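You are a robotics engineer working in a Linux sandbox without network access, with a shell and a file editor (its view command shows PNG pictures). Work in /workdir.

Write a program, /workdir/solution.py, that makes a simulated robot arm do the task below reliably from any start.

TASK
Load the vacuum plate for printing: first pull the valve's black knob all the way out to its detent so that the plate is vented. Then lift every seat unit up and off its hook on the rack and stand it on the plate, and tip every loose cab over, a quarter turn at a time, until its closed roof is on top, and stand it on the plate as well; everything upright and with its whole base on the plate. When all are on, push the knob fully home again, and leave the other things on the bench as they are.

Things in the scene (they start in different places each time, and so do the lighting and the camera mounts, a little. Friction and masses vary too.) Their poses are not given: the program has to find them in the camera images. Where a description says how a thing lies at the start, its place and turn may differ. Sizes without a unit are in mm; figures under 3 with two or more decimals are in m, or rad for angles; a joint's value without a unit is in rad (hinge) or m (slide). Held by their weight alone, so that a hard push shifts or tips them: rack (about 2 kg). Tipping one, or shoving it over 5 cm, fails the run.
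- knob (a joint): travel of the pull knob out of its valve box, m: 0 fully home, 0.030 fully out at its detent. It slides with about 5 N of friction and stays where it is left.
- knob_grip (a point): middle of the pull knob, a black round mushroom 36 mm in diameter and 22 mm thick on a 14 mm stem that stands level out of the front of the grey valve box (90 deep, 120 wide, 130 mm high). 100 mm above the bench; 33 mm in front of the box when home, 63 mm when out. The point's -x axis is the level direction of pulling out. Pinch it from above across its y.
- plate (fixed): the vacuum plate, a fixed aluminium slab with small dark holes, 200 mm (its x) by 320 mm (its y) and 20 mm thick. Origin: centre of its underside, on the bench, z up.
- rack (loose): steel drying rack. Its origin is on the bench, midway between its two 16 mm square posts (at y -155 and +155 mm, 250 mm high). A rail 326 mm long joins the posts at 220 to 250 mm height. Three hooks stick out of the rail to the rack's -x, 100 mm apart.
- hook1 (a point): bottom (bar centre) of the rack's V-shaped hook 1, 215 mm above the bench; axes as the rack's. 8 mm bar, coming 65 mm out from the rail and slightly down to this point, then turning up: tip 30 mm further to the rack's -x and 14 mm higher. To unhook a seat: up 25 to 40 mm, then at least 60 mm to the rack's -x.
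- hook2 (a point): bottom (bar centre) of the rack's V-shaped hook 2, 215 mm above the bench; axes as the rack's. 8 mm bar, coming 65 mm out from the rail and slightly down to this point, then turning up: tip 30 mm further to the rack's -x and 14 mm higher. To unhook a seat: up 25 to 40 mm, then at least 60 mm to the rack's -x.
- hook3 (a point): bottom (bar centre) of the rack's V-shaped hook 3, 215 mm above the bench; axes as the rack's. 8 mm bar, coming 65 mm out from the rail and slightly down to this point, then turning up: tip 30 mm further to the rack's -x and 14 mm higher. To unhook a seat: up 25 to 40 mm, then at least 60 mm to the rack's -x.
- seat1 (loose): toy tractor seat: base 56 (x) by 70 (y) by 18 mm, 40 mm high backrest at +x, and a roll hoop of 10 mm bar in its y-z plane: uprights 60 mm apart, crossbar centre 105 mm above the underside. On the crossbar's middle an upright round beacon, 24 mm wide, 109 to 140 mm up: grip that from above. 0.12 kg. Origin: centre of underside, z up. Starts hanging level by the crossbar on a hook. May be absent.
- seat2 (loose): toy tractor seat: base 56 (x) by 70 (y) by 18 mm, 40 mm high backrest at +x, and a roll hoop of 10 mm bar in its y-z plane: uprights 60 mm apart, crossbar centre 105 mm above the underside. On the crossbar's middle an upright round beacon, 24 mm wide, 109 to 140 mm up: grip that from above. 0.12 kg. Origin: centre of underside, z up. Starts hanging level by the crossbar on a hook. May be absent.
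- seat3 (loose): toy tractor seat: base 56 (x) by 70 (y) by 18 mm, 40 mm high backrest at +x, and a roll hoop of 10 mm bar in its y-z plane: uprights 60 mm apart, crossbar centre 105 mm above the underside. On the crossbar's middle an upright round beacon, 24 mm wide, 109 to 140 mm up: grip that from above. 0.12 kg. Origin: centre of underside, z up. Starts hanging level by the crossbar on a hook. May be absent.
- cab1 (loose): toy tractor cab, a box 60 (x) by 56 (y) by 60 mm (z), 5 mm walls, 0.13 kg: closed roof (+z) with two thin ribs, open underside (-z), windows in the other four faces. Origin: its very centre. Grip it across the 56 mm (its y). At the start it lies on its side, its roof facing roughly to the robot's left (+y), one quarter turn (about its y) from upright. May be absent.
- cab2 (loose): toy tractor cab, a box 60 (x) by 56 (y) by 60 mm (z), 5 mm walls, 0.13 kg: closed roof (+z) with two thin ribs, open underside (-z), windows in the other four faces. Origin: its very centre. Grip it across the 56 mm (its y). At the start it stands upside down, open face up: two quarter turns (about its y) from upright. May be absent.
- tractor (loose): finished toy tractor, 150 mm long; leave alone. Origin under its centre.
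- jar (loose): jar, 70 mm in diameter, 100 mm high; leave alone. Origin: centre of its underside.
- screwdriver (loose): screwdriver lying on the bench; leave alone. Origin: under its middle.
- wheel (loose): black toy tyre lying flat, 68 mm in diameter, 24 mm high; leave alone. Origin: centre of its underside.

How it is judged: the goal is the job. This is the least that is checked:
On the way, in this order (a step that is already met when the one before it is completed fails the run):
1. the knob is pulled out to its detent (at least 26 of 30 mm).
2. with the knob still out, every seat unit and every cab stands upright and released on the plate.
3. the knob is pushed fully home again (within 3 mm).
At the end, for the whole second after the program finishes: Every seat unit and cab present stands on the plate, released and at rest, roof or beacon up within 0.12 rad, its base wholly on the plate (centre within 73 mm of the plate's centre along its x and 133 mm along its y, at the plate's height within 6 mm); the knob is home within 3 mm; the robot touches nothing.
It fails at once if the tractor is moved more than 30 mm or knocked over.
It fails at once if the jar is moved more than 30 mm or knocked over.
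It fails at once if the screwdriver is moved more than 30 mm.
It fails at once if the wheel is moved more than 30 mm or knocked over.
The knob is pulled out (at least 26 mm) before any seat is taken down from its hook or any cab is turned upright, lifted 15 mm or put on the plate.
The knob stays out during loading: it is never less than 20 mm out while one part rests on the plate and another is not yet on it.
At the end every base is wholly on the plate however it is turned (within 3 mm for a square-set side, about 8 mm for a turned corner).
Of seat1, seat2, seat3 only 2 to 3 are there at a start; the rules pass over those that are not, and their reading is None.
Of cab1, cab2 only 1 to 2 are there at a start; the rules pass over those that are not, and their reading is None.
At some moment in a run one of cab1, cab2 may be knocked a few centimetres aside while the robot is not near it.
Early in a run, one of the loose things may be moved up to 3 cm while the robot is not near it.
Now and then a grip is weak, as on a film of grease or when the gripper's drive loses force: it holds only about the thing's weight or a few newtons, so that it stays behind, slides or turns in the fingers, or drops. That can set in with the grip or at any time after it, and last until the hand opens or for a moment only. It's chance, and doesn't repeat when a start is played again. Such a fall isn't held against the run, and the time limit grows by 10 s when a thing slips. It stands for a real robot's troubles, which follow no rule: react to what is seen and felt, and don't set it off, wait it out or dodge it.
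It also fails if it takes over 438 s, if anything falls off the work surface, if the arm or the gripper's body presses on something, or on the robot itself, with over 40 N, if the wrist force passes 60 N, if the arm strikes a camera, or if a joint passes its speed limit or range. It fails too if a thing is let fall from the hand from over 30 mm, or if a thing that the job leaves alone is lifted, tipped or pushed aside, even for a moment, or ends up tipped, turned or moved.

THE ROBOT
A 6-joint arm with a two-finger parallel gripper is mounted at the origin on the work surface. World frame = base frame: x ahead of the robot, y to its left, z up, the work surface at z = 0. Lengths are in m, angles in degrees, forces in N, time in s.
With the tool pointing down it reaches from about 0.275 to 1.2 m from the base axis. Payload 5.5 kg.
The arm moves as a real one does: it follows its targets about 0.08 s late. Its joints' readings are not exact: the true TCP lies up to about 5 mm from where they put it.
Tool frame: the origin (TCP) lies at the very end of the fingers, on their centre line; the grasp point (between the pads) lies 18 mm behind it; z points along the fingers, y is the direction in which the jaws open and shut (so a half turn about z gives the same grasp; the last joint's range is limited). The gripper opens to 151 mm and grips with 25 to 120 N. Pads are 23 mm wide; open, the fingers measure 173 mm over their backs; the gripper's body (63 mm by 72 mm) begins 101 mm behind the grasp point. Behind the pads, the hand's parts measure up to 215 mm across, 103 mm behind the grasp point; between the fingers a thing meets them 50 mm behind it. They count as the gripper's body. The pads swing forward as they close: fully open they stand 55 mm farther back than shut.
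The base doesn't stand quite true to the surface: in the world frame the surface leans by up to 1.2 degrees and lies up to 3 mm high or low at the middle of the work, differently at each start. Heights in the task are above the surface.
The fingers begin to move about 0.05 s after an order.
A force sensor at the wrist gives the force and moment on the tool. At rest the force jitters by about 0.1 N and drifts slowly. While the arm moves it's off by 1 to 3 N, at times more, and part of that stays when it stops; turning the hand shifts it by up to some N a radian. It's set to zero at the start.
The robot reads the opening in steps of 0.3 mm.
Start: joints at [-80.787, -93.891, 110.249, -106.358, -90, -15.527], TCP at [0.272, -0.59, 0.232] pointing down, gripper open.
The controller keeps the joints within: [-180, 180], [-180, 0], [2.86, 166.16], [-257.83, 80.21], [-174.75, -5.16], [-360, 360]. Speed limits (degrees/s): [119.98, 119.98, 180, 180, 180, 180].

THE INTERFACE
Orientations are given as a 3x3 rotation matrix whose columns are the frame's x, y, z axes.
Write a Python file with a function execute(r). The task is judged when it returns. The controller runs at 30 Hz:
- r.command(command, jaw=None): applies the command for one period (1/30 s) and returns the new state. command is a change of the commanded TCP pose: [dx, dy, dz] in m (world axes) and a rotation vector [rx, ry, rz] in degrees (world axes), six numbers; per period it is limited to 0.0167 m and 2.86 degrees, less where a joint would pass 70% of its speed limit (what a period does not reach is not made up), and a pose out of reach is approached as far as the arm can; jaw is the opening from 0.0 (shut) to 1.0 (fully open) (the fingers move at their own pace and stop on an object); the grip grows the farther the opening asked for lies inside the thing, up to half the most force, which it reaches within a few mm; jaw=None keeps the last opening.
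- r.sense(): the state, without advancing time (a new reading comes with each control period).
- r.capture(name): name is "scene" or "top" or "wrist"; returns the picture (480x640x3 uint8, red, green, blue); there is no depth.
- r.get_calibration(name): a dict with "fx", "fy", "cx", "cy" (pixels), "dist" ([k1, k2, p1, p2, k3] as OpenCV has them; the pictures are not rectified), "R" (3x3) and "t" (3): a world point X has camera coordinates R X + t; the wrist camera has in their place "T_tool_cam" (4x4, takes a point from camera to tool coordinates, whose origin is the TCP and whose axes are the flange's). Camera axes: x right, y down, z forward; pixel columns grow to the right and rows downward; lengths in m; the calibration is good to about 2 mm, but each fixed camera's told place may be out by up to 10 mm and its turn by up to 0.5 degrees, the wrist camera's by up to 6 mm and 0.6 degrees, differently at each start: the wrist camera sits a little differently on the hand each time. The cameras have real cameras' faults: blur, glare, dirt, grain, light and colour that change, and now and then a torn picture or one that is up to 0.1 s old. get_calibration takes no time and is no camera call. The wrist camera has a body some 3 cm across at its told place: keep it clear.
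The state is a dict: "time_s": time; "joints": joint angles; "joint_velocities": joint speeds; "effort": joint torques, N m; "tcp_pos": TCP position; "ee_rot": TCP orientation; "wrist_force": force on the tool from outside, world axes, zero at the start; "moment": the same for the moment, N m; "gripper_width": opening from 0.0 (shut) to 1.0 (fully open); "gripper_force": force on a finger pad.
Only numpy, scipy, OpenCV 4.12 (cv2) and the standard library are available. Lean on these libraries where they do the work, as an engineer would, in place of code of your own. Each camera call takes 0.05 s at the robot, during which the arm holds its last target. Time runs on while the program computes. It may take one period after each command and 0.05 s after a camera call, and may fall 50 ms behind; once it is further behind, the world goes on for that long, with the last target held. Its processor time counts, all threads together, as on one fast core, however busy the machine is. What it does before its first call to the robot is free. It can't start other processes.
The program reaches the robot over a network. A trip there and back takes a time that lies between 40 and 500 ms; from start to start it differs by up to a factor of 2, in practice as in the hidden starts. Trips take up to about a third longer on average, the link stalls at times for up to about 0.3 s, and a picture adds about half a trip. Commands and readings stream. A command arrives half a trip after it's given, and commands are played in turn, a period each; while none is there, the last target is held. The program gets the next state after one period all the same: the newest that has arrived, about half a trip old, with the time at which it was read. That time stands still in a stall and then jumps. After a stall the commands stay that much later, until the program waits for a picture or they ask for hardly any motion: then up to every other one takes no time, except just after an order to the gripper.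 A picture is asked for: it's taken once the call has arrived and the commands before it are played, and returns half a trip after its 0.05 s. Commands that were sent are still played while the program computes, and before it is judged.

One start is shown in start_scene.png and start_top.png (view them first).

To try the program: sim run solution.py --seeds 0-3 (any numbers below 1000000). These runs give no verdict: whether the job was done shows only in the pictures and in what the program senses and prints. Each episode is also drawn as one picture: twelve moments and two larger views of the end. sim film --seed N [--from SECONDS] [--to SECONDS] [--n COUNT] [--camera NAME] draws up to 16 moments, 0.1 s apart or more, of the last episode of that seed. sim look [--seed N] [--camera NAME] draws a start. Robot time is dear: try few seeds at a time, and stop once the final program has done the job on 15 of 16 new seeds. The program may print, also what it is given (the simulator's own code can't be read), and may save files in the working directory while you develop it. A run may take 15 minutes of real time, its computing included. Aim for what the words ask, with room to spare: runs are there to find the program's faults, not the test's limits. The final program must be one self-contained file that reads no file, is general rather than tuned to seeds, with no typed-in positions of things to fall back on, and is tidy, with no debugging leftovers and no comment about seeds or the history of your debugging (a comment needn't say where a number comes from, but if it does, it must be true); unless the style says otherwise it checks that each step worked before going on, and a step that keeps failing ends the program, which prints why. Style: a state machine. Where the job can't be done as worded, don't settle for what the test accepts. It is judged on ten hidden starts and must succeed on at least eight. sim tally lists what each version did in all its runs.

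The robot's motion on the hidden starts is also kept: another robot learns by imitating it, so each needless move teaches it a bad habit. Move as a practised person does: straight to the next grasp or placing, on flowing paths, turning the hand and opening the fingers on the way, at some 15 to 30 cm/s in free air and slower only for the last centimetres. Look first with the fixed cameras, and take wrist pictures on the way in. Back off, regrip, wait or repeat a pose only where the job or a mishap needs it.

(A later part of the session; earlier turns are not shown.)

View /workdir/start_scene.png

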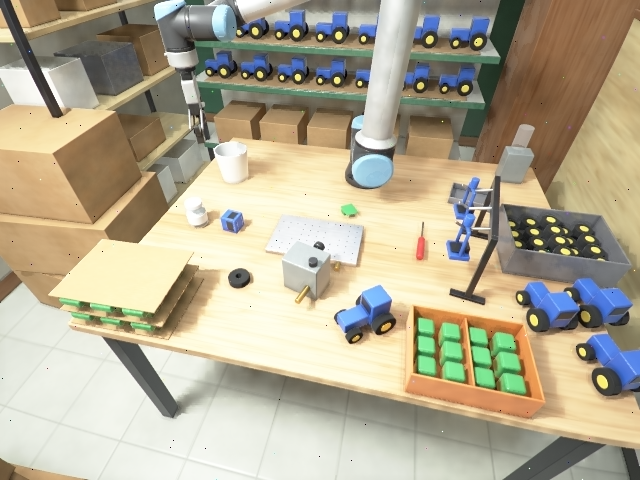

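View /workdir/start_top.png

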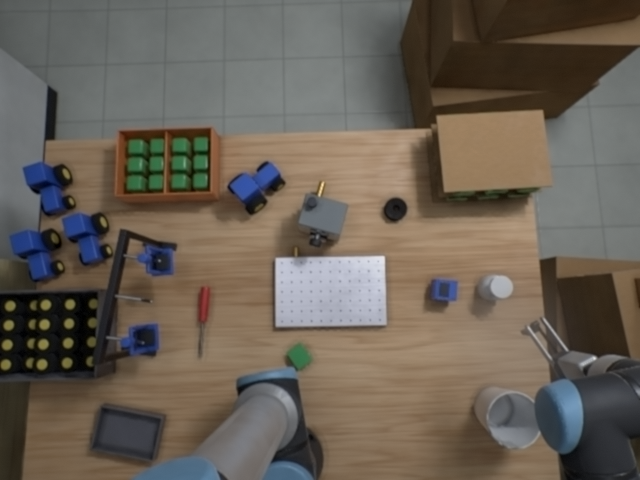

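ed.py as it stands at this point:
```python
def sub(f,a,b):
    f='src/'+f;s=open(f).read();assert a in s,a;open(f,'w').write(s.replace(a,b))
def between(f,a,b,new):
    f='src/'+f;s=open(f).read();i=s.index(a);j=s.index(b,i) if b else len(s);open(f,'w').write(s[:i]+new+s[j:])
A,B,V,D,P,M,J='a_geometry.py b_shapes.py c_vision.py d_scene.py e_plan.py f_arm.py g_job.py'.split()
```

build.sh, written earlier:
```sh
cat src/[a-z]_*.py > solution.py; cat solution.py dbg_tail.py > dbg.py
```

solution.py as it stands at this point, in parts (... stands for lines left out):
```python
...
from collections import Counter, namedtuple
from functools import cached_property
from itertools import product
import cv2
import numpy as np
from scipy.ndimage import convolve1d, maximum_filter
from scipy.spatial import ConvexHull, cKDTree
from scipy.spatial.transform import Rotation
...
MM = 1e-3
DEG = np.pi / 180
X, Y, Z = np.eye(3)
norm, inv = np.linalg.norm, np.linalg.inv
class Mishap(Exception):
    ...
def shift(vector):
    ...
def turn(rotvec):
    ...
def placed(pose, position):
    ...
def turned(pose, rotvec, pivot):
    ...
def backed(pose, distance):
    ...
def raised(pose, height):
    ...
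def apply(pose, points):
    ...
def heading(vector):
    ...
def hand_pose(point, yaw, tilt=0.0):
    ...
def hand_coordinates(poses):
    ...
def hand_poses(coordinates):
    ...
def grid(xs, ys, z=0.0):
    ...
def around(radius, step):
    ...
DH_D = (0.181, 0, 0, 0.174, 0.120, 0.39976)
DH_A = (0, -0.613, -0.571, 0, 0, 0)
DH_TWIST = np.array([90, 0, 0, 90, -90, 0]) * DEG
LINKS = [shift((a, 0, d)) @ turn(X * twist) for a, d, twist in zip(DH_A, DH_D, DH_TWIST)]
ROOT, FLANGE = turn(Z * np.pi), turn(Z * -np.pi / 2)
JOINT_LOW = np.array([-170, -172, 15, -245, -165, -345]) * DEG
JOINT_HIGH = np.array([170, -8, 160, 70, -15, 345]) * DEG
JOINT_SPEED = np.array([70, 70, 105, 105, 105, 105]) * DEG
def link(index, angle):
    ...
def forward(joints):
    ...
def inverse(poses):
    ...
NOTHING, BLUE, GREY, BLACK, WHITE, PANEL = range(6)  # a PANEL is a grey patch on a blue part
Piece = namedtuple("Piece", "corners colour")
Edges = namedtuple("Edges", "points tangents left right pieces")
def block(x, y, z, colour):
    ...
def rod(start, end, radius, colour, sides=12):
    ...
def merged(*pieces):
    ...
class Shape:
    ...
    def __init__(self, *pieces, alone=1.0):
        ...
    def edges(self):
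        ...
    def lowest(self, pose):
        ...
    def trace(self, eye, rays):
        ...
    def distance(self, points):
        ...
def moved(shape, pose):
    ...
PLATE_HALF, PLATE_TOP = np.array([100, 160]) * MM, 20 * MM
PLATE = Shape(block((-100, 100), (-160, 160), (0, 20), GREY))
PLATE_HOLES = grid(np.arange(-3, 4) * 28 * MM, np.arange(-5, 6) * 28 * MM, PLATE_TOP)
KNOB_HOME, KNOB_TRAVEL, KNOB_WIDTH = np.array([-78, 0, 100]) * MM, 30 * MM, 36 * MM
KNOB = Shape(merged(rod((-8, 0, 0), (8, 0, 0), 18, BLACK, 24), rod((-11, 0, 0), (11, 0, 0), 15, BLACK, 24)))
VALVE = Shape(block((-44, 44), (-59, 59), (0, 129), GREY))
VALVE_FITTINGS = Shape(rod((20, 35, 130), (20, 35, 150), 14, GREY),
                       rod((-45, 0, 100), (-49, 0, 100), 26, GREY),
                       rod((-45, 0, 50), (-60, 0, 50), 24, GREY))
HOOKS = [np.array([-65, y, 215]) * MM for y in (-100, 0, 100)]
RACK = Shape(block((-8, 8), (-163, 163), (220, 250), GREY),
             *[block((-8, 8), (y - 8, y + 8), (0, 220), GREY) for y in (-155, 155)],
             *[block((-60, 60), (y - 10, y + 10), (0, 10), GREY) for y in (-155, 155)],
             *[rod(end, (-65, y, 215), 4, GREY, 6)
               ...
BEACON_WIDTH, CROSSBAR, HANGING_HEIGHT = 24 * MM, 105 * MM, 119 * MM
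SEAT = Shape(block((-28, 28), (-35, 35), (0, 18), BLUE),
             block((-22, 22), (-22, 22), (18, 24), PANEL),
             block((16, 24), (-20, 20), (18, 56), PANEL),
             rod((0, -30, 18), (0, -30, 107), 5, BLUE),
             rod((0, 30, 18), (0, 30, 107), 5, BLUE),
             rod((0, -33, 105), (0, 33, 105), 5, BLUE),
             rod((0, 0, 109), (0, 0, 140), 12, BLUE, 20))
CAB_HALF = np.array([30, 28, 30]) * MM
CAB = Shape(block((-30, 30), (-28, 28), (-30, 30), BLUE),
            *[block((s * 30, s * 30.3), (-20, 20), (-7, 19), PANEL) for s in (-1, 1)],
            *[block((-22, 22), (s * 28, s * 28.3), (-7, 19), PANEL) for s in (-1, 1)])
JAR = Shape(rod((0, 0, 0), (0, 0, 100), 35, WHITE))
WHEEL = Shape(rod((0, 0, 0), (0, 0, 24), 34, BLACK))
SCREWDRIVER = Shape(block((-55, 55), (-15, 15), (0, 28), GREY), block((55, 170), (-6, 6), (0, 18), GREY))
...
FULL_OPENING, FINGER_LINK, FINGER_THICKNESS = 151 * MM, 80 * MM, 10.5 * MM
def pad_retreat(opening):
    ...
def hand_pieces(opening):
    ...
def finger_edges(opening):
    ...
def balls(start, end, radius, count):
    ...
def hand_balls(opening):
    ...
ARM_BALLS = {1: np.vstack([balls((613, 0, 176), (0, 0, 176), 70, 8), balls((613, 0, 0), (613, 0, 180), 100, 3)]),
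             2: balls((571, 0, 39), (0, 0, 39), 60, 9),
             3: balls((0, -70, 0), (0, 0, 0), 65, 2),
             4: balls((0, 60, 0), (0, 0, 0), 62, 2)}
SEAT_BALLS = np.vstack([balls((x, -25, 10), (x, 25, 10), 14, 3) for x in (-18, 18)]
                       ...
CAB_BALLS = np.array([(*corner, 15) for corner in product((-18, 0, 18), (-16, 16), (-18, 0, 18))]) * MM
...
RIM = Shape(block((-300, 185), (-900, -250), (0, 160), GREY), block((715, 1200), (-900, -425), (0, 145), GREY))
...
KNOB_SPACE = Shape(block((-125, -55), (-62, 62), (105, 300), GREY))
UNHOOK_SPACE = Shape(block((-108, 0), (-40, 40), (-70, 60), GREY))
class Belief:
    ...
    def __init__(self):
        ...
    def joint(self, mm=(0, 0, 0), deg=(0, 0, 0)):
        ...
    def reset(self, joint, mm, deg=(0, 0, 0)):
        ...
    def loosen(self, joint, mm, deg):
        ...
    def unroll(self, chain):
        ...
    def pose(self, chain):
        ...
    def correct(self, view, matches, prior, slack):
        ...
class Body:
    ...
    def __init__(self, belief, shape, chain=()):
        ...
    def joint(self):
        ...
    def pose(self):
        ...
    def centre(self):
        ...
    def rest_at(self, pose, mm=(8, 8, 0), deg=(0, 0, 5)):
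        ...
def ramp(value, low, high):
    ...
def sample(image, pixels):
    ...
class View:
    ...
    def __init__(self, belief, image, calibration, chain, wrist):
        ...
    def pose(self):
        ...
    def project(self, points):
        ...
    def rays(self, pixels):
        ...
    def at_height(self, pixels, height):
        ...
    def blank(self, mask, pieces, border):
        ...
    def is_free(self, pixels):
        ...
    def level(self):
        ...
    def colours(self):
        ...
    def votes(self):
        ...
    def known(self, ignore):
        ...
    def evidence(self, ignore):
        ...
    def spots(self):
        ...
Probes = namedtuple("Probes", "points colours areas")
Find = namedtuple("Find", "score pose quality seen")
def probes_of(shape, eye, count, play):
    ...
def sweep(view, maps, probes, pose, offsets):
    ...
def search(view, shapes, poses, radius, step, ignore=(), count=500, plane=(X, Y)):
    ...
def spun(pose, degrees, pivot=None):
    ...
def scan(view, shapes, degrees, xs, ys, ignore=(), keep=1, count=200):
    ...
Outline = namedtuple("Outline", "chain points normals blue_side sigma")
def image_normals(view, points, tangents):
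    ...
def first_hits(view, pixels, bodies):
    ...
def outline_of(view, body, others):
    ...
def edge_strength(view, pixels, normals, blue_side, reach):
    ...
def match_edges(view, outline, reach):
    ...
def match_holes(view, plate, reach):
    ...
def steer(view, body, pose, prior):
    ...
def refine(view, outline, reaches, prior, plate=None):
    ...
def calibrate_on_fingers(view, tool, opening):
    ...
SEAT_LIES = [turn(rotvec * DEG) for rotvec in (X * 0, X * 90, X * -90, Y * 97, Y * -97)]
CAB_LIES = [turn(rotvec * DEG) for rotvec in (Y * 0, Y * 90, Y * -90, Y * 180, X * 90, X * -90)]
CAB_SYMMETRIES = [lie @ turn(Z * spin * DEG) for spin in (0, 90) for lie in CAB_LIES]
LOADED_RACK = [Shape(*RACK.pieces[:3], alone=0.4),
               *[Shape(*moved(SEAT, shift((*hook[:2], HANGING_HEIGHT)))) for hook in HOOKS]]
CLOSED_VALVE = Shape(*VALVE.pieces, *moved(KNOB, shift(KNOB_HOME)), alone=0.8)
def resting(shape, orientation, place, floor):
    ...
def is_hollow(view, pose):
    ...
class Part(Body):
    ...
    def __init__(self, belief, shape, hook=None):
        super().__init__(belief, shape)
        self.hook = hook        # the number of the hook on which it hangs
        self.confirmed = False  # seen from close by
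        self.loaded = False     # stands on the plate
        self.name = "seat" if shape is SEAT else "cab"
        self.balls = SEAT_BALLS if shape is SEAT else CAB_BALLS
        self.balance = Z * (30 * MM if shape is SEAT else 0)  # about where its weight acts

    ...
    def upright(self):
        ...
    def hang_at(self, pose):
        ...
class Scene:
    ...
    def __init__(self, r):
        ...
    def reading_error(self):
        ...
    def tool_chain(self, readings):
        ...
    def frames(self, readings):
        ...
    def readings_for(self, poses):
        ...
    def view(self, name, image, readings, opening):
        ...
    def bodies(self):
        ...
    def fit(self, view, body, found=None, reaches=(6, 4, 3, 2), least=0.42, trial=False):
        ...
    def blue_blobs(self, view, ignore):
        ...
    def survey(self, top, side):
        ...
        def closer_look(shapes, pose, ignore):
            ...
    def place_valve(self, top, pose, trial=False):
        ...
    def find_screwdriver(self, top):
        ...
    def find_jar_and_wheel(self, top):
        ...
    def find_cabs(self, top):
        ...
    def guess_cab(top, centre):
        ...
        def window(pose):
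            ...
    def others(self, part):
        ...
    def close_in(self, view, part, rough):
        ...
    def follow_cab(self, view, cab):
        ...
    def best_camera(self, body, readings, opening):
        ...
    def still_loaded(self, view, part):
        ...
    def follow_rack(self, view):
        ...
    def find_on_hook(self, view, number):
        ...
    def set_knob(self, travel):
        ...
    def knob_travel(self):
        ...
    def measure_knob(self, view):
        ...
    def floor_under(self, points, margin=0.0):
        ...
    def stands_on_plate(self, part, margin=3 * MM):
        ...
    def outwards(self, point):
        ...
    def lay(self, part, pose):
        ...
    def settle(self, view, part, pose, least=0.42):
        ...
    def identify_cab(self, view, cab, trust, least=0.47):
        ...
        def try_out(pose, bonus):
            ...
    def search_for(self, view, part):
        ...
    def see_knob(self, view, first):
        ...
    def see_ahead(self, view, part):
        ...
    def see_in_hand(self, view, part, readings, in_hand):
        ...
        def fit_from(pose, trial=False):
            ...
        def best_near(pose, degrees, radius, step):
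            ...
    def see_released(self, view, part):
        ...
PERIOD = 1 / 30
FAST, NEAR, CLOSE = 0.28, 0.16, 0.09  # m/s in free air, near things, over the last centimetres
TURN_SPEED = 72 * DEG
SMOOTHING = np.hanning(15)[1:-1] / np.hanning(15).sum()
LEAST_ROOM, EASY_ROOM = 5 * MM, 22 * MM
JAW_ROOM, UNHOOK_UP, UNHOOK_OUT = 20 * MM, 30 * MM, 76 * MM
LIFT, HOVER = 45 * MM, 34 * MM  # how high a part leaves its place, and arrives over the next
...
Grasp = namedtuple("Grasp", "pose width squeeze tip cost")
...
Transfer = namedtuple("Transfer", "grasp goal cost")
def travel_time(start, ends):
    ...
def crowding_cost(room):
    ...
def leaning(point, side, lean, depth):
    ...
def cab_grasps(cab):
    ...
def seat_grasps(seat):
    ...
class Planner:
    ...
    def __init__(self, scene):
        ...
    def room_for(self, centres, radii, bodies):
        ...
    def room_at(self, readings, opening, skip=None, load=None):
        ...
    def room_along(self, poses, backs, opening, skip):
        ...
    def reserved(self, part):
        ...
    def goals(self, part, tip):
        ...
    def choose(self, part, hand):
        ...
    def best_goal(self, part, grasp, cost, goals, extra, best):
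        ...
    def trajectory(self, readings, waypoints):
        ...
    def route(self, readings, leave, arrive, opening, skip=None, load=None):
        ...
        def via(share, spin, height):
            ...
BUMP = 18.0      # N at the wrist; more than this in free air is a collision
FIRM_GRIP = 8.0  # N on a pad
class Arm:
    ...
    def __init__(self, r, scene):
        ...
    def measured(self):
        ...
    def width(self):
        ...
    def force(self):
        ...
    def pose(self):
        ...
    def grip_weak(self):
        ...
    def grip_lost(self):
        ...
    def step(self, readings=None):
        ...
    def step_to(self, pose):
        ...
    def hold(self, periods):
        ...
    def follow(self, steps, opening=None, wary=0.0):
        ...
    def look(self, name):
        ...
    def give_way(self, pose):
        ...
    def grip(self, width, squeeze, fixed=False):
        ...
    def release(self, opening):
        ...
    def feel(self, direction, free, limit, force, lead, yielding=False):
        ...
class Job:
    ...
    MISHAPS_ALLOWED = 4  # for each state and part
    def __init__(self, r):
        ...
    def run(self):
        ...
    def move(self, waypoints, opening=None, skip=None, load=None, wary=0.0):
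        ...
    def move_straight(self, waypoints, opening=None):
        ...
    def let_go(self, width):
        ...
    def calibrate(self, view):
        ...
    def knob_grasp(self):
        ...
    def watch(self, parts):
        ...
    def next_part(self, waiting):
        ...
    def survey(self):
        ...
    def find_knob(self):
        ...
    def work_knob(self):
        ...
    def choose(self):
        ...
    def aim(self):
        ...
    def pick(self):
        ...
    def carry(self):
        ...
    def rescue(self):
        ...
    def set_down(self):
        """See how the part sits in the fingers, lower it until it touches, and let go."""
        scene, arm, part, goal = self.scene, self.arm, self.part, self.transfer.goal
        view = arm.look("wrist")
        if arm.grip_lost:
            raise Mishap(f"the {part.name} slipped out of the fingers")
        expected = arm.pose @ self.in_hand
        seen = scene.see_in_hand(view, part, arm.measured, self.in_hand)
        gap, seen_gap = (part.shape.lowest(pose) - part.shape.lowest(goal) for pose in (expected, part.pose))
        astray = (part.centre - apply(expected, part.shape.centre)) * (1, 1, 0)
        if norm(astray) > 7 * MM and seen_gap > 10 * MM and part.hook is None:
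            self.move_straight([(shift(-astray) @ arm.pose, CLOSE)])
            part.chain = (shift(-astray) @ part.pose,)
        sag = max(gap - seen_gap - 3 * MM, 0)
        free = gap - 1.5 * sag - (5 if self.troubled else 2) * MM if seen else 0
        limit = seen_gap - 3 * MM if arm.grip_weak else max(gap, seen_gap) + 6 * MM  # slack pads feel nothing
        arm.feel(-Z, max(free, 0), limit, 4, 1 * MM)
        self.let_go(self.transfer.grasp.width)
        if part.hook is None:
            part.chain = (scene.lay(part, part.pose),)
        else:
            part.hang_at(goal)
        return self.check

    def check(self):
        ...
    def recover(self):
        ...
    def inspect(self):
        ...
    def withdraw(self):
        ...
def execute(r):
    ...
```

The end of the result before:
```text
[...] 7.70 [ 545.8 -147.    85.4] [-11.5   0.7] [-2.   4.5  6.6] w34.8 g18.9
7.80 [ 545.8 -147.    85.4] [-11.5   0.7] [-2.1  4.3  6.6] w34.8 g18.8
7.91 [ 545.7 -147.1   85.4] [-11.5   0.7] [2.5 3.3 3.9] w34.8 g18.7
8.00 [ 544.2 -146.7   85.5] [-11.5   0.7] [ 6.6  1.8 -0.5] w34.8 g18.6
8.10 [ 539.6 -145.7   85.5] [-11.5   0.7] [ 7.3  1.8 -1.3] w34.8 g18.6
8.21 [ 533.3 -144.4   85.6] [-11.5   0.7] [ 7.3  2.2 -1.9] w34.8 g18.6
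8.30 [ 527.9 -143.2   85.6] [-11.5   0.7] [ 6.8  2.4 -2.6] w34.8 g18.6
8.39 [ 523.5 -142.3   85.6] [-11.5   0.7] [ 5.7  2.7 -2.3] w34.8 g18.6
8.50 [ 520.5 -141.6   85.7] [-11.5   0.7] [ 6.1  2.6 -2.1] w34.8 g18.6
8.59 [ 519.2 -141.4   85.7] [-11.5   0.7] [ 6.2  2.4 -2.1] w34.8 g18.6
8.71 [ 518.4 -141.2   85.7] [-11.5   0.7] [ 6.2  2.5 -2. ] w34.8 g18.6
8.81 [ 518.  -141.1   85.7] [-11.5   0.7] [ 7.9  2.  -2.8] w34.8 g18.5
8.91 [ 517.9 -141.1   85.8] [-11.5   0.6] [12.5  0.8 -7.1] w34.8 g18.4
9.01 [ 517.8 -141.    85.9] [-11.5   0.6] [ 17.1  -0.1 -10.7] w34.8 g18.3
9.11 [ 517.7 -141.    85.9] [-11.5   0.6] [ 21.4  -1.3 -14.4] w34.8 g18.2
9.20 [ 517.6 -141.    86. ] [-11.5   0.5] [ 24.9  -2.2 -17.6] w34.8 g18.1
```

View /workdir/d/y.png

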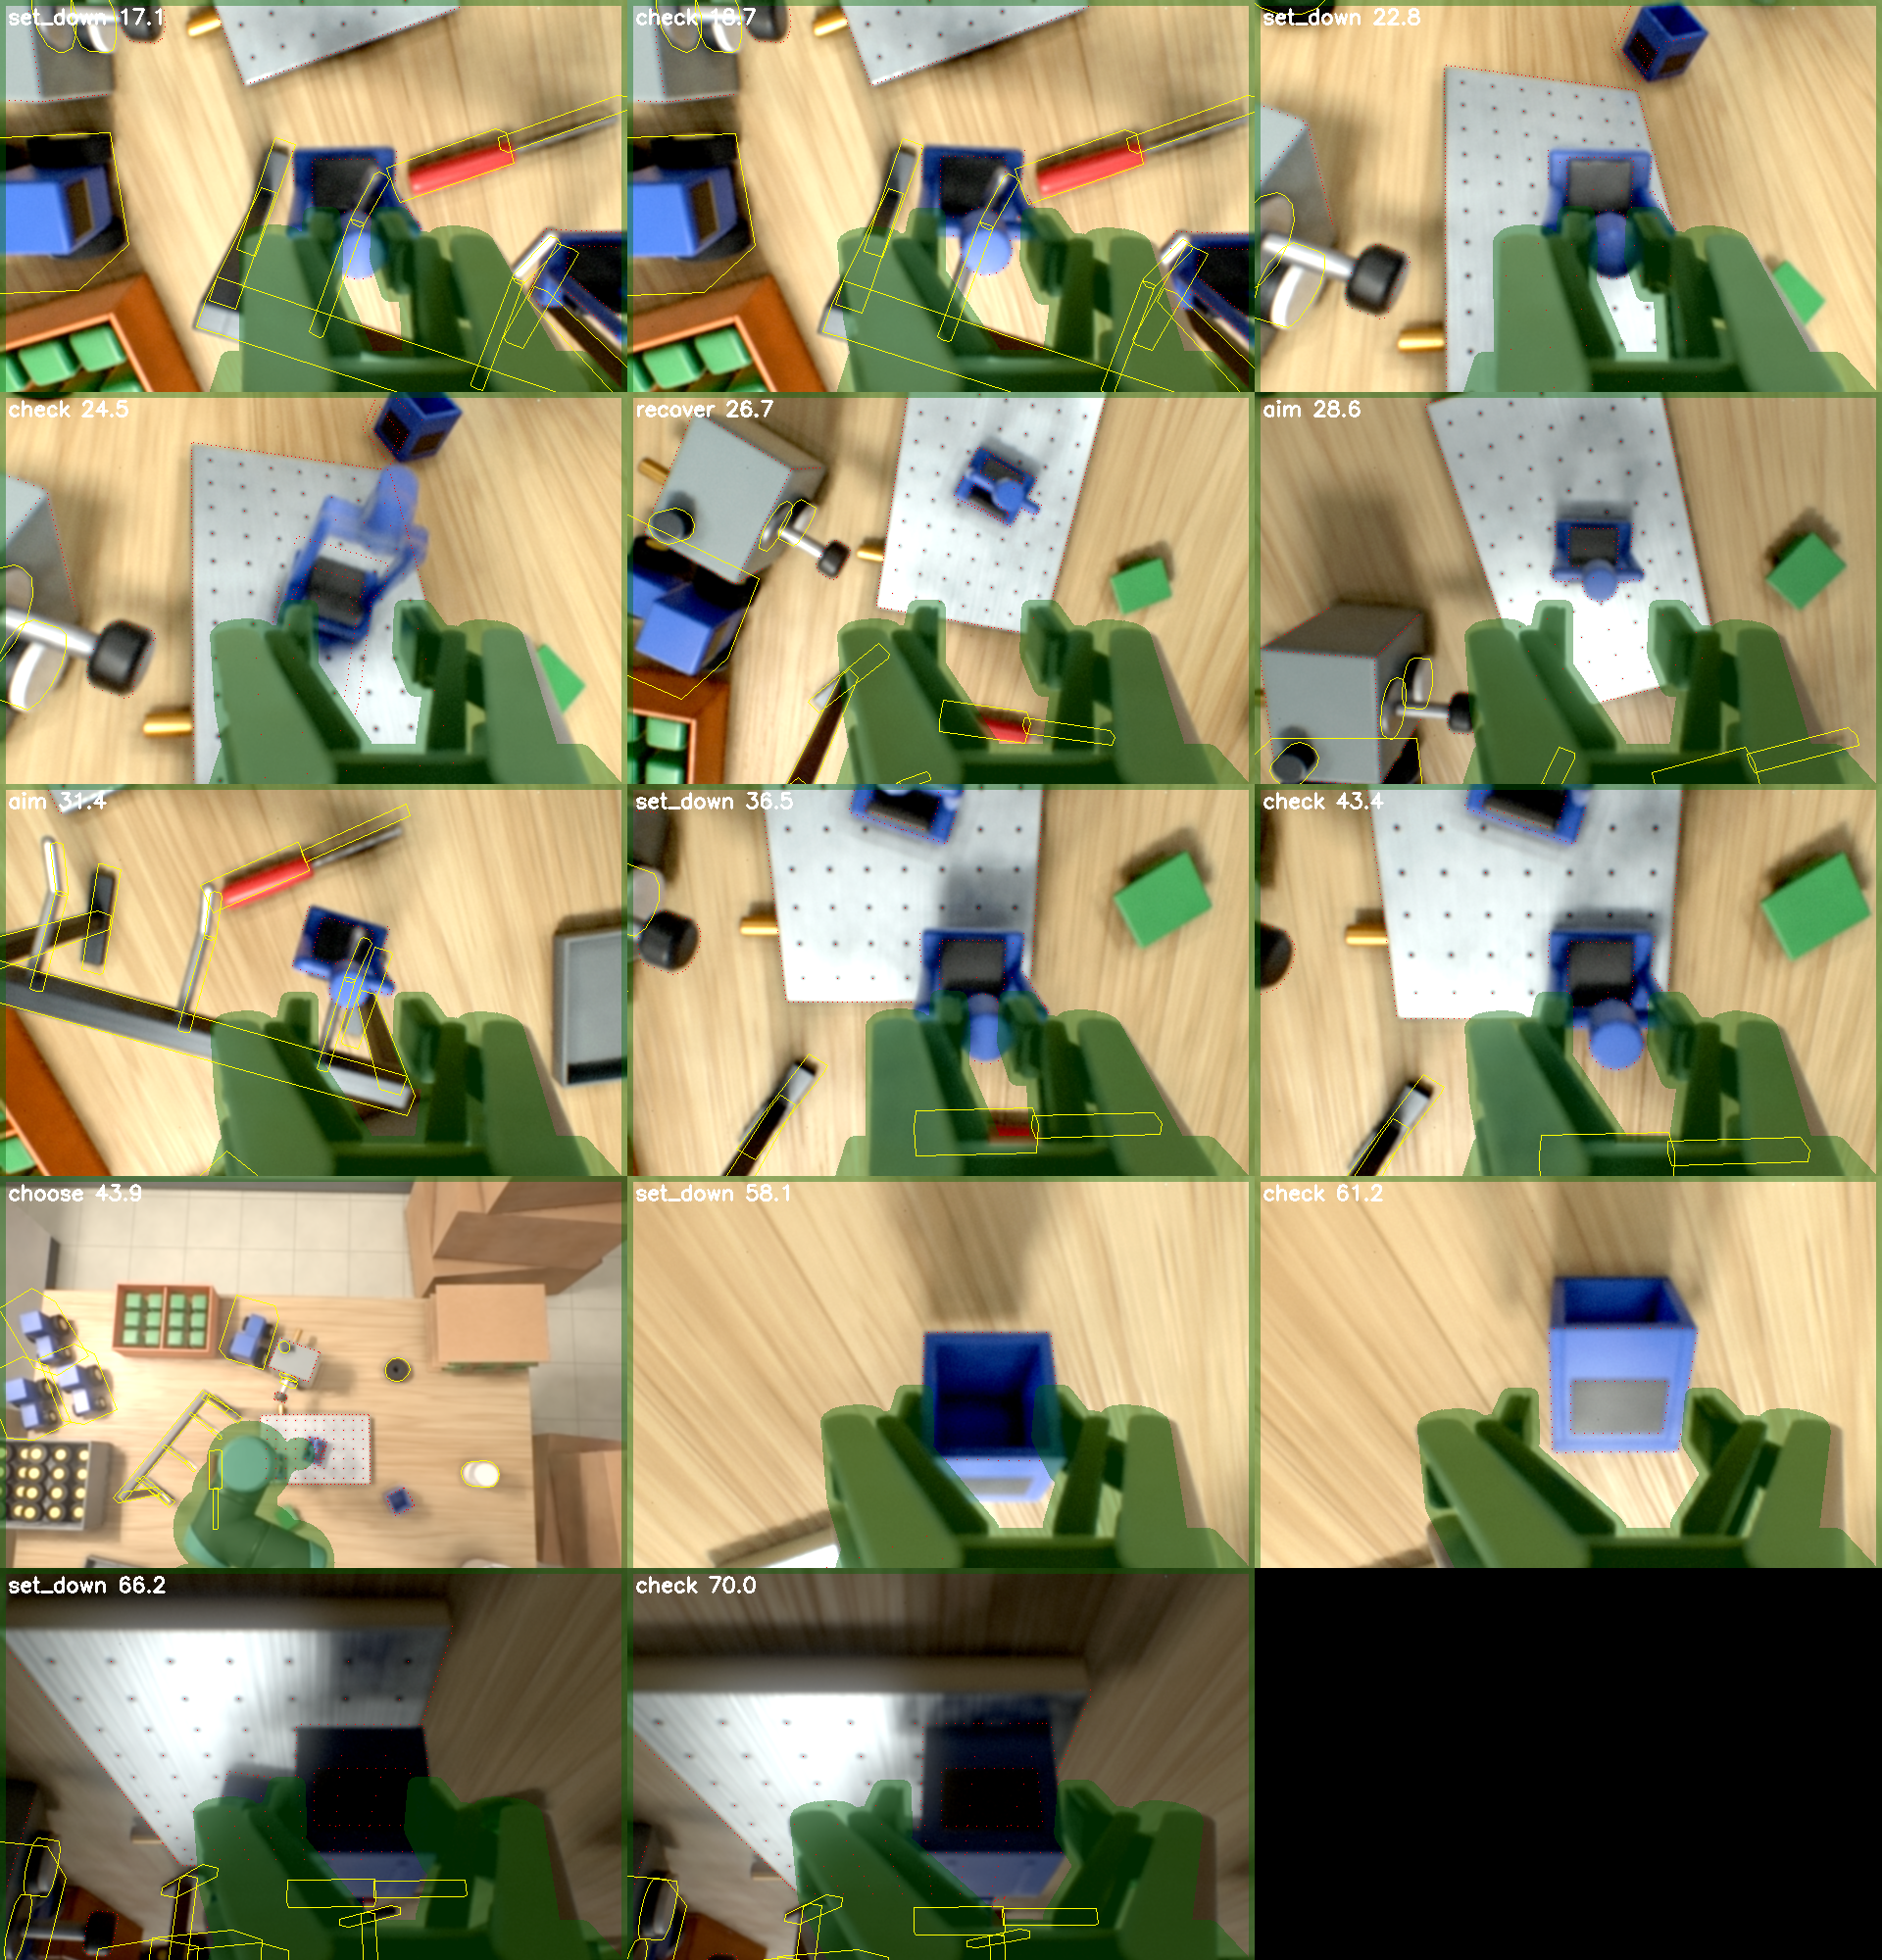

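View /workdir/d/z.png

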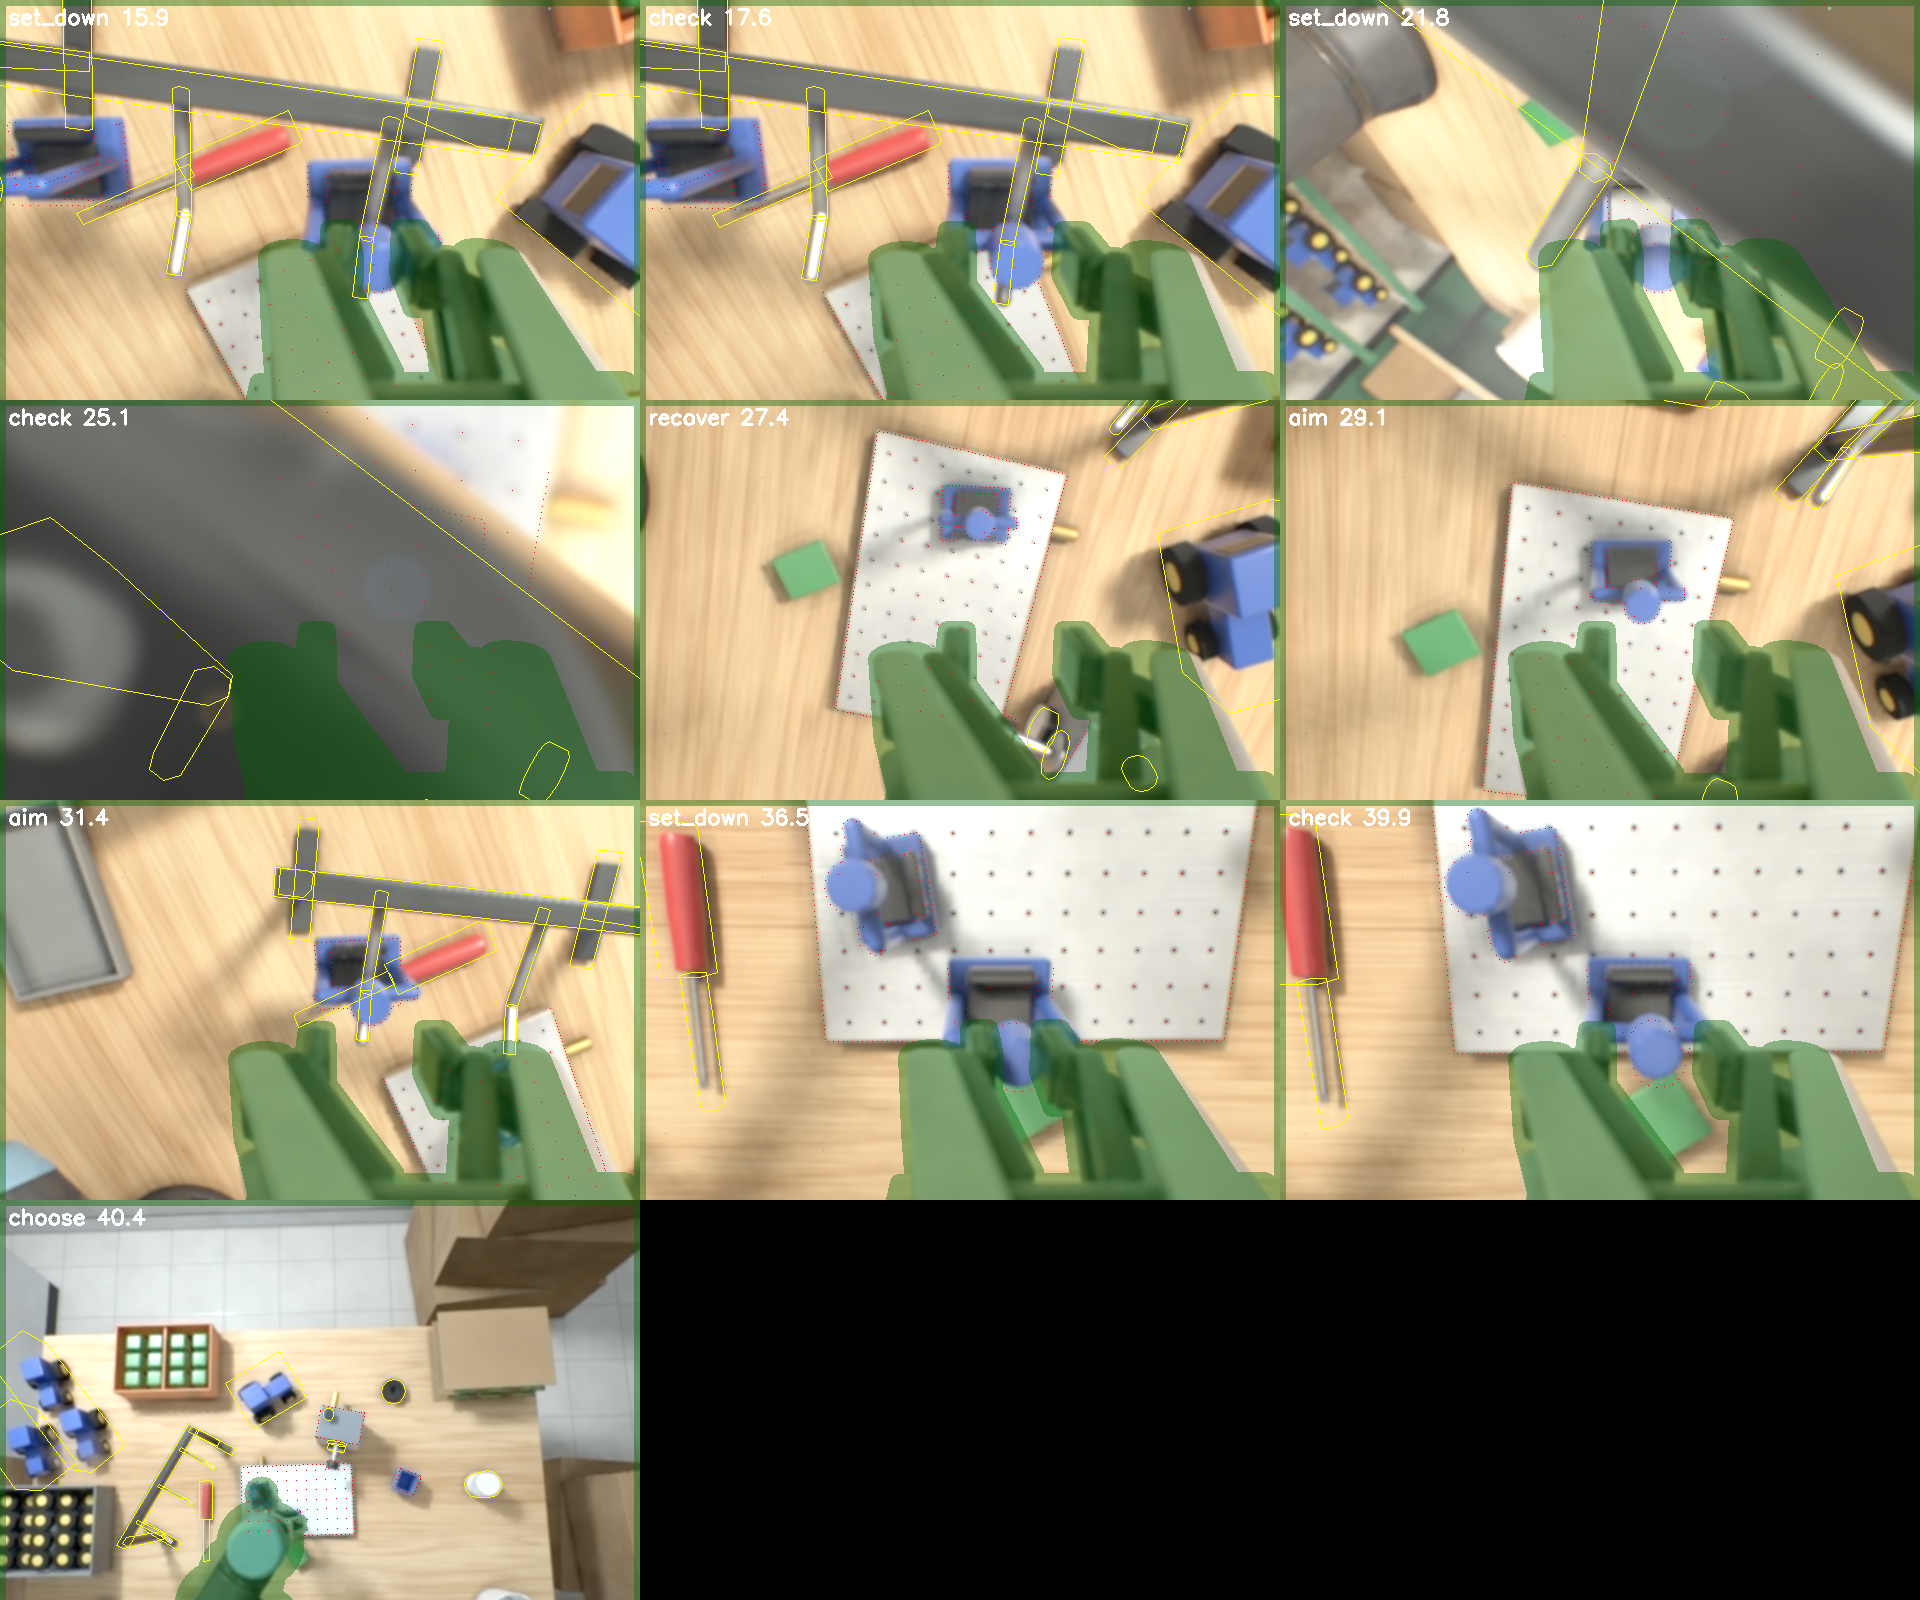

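```bash
cd /workdir && python3 - <<'E'
from ed import *
sub(D,"30 * MM if shape is SEAT else 0","22 * MM if shape is SEAT else 0")
sub(J,"limit, 4, 1 * MM)","limit, 2.5, 1 * MM)")
E
cat > inj_tail.py <<'E'

_C=Counter()
_pick=Job.pick
def _p2(s):
    hung=s.part.hook is not None
    n=_pick(s);t=s.arm.state['time_s'];rng=np.random.default_rng(int(t*1000));_C[0]+=hung
    if hung and _C[0]<3:
        for _ in range(400):
            spot=apply(s.scene.plate.pose,np.array([rng.uniform(-.1,.07),rng.uniform(-.05,.2),0]))
            tilt=turn(Y*rng.choice([-1,1])*78*DEG) if _C[0]==1 else turn(X*rng.choice([-1,1])*78*DEG)
            g=turn(Z*rng.uniform(0,6.28))@tilt;g=placed(g,spot);fl=s.scene.floor_under(spot)
            if len({float(s.scene.floor_under(p)) for p in spot+around(.04,.02)})>1: continue
            g=raised(g,fl-SEAT.lowest(g));h=g@inv(s.in_hand)
            if abs(hand_coordinates(h)[3])>2.4: continue
            balls=s.part.balls
            if min(s.planner.room_along(p[None],(0,.06),.05,s.part)[0] for p in (h,raised(h,.03)))>.018 and s.planner.room_for(apply(raised(g,.03),balls[:,:3])[None],balls[:,3],[b for b in s.scene.bodies if b is not s.part])[0]>.025:
                s.transfer=s.transfer._replace(goal=g);print('  inject lay',spot,np.degrees(hand_coordinates(h)[3:]));break
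    return n
Job.pick=_p2
_ch=Job.choose
def _c2(s):
    if all(p.loaded for p in s.scene.parts if p.shape is SEAT): return None
    return _ch(s)
Job.choose=_c2
E
sh build.sh; sim run inj.py --seeds 50-51 2>&1 | tee d/o50.txt
```

```text
seed 50: stopped at 50.95 s: the arm or the gripper's body pressed on something with over 40 N (gripper body/arm wrist3 on wheel_crate_c2) (50.95 s, 3.38 s of it while the program computed)
  peaks (forces smoothed over 0.04 s; joint_speed as a share of its limit): {'wrist_N': 45.78, 'joint_speed': 0.58}
  printed:
    /workdir/d/run_cb73.pkl
      0.0 survey     0.90 0.94 0.92 0.33 0.42 0.43 0.94
      1.0 find_knob  0.65 0.51
      4.4 work_knob  feel(free 28.0 lim 36.5)=28.5
      9.1 aim       seat 0.87
      inject lay [0.50233176 0.05397758 0.        ] [1.11982653e+02 7.57517271e+01 9.18269837e-02]
     17.2 set_down  seat 0.80 0.80 feel(free 32.0 lim 40.0)=32.1
     19.3 check     seat 0.70
    22.5 s, pick: the fingers got no firm grip
     22.5 aim       seat
    24.1 s, aim: the seat is not where it was expected
     24.1 recover   seat
     26.1 aim       seat
    28.5 s, aim: the seat is not where it was expected
     28.5 recover   seat
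     30.5 aim       seat 0.73
     37.9 set_down  seat 0.94 0.94 feel(free 32.0 lim 40.0)=36.8
     41.5 check     seat 0.86
     42.1 aim       seat 0.86
      inject lay [0.50142316 0.18730684 0.        ] [ 32.71763408  -0.36889542 -77.66079677]
     49.6 set_down  seat 0.77 0.77
    peak 29 N
seed 51: ran (53.36 s, 3.81 s of it while the program computed)
  peaks (forces smoothed over 0.04 s; joint_speed as a share of its limit): {'wrist_N': 24.46, 'joint_speed': 0.58}
  printed:
    /workdir/d/run_fb7c.pkl
      0.0 survey     0.94 0.86 0.85 0.41 0.41 0.38 0.86
      0.9 find_knob  0.86 0.73
      4.6 work_knob  feel(free 28.5 lim 37.0)=30.2
      9.4 aim       seat 0.87
     16.4 set_down  seat 0.86 0.86 feel(free 32.0 lim 40.0)=33.7
     19.0 check     seat 0.82
     19.6 aim       seat 0.90
      inject lay [0.44162041 0.05083626 0.        ] [11.29510034 -0.30869452 78.34936571]
     27.3 set_down  seat 0.78 0.78 feel(free 32.0 lim 40.4)=34.5
     30.2 check     seat 0.39
    30.7 s, check: the seat does not rest as it was set down
     30.7 recover   seat seat:True
     33.1 aim       seat
    35.8 s, aim: the seat is not where it was expected
     35.8 recover   seat seat:True
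     37.6 aim       seat
    39.9 s, aim: the seat is not where it was expected
     39.9 recover   seat seat:True
     41.7 aim       seat
    43.9 s, aim: the seat is not where it was expected
     43.9 recover   seat seat:True
     45.7 aim       seat
    47.9 s, aim: the seat is not where it was expected
     47.9 recover   seat seat:True
     49.8 aim       seat
    51.9 s, aim: the seat is not where it was expected
    Stopping: aim keeps failing.
    peak 26 N
seed 50 drawn, picture: /workdir/pics/film_56_50.png
seed 51 drawn, picture: /workdir/pics/film_56_51.png
2 run
```

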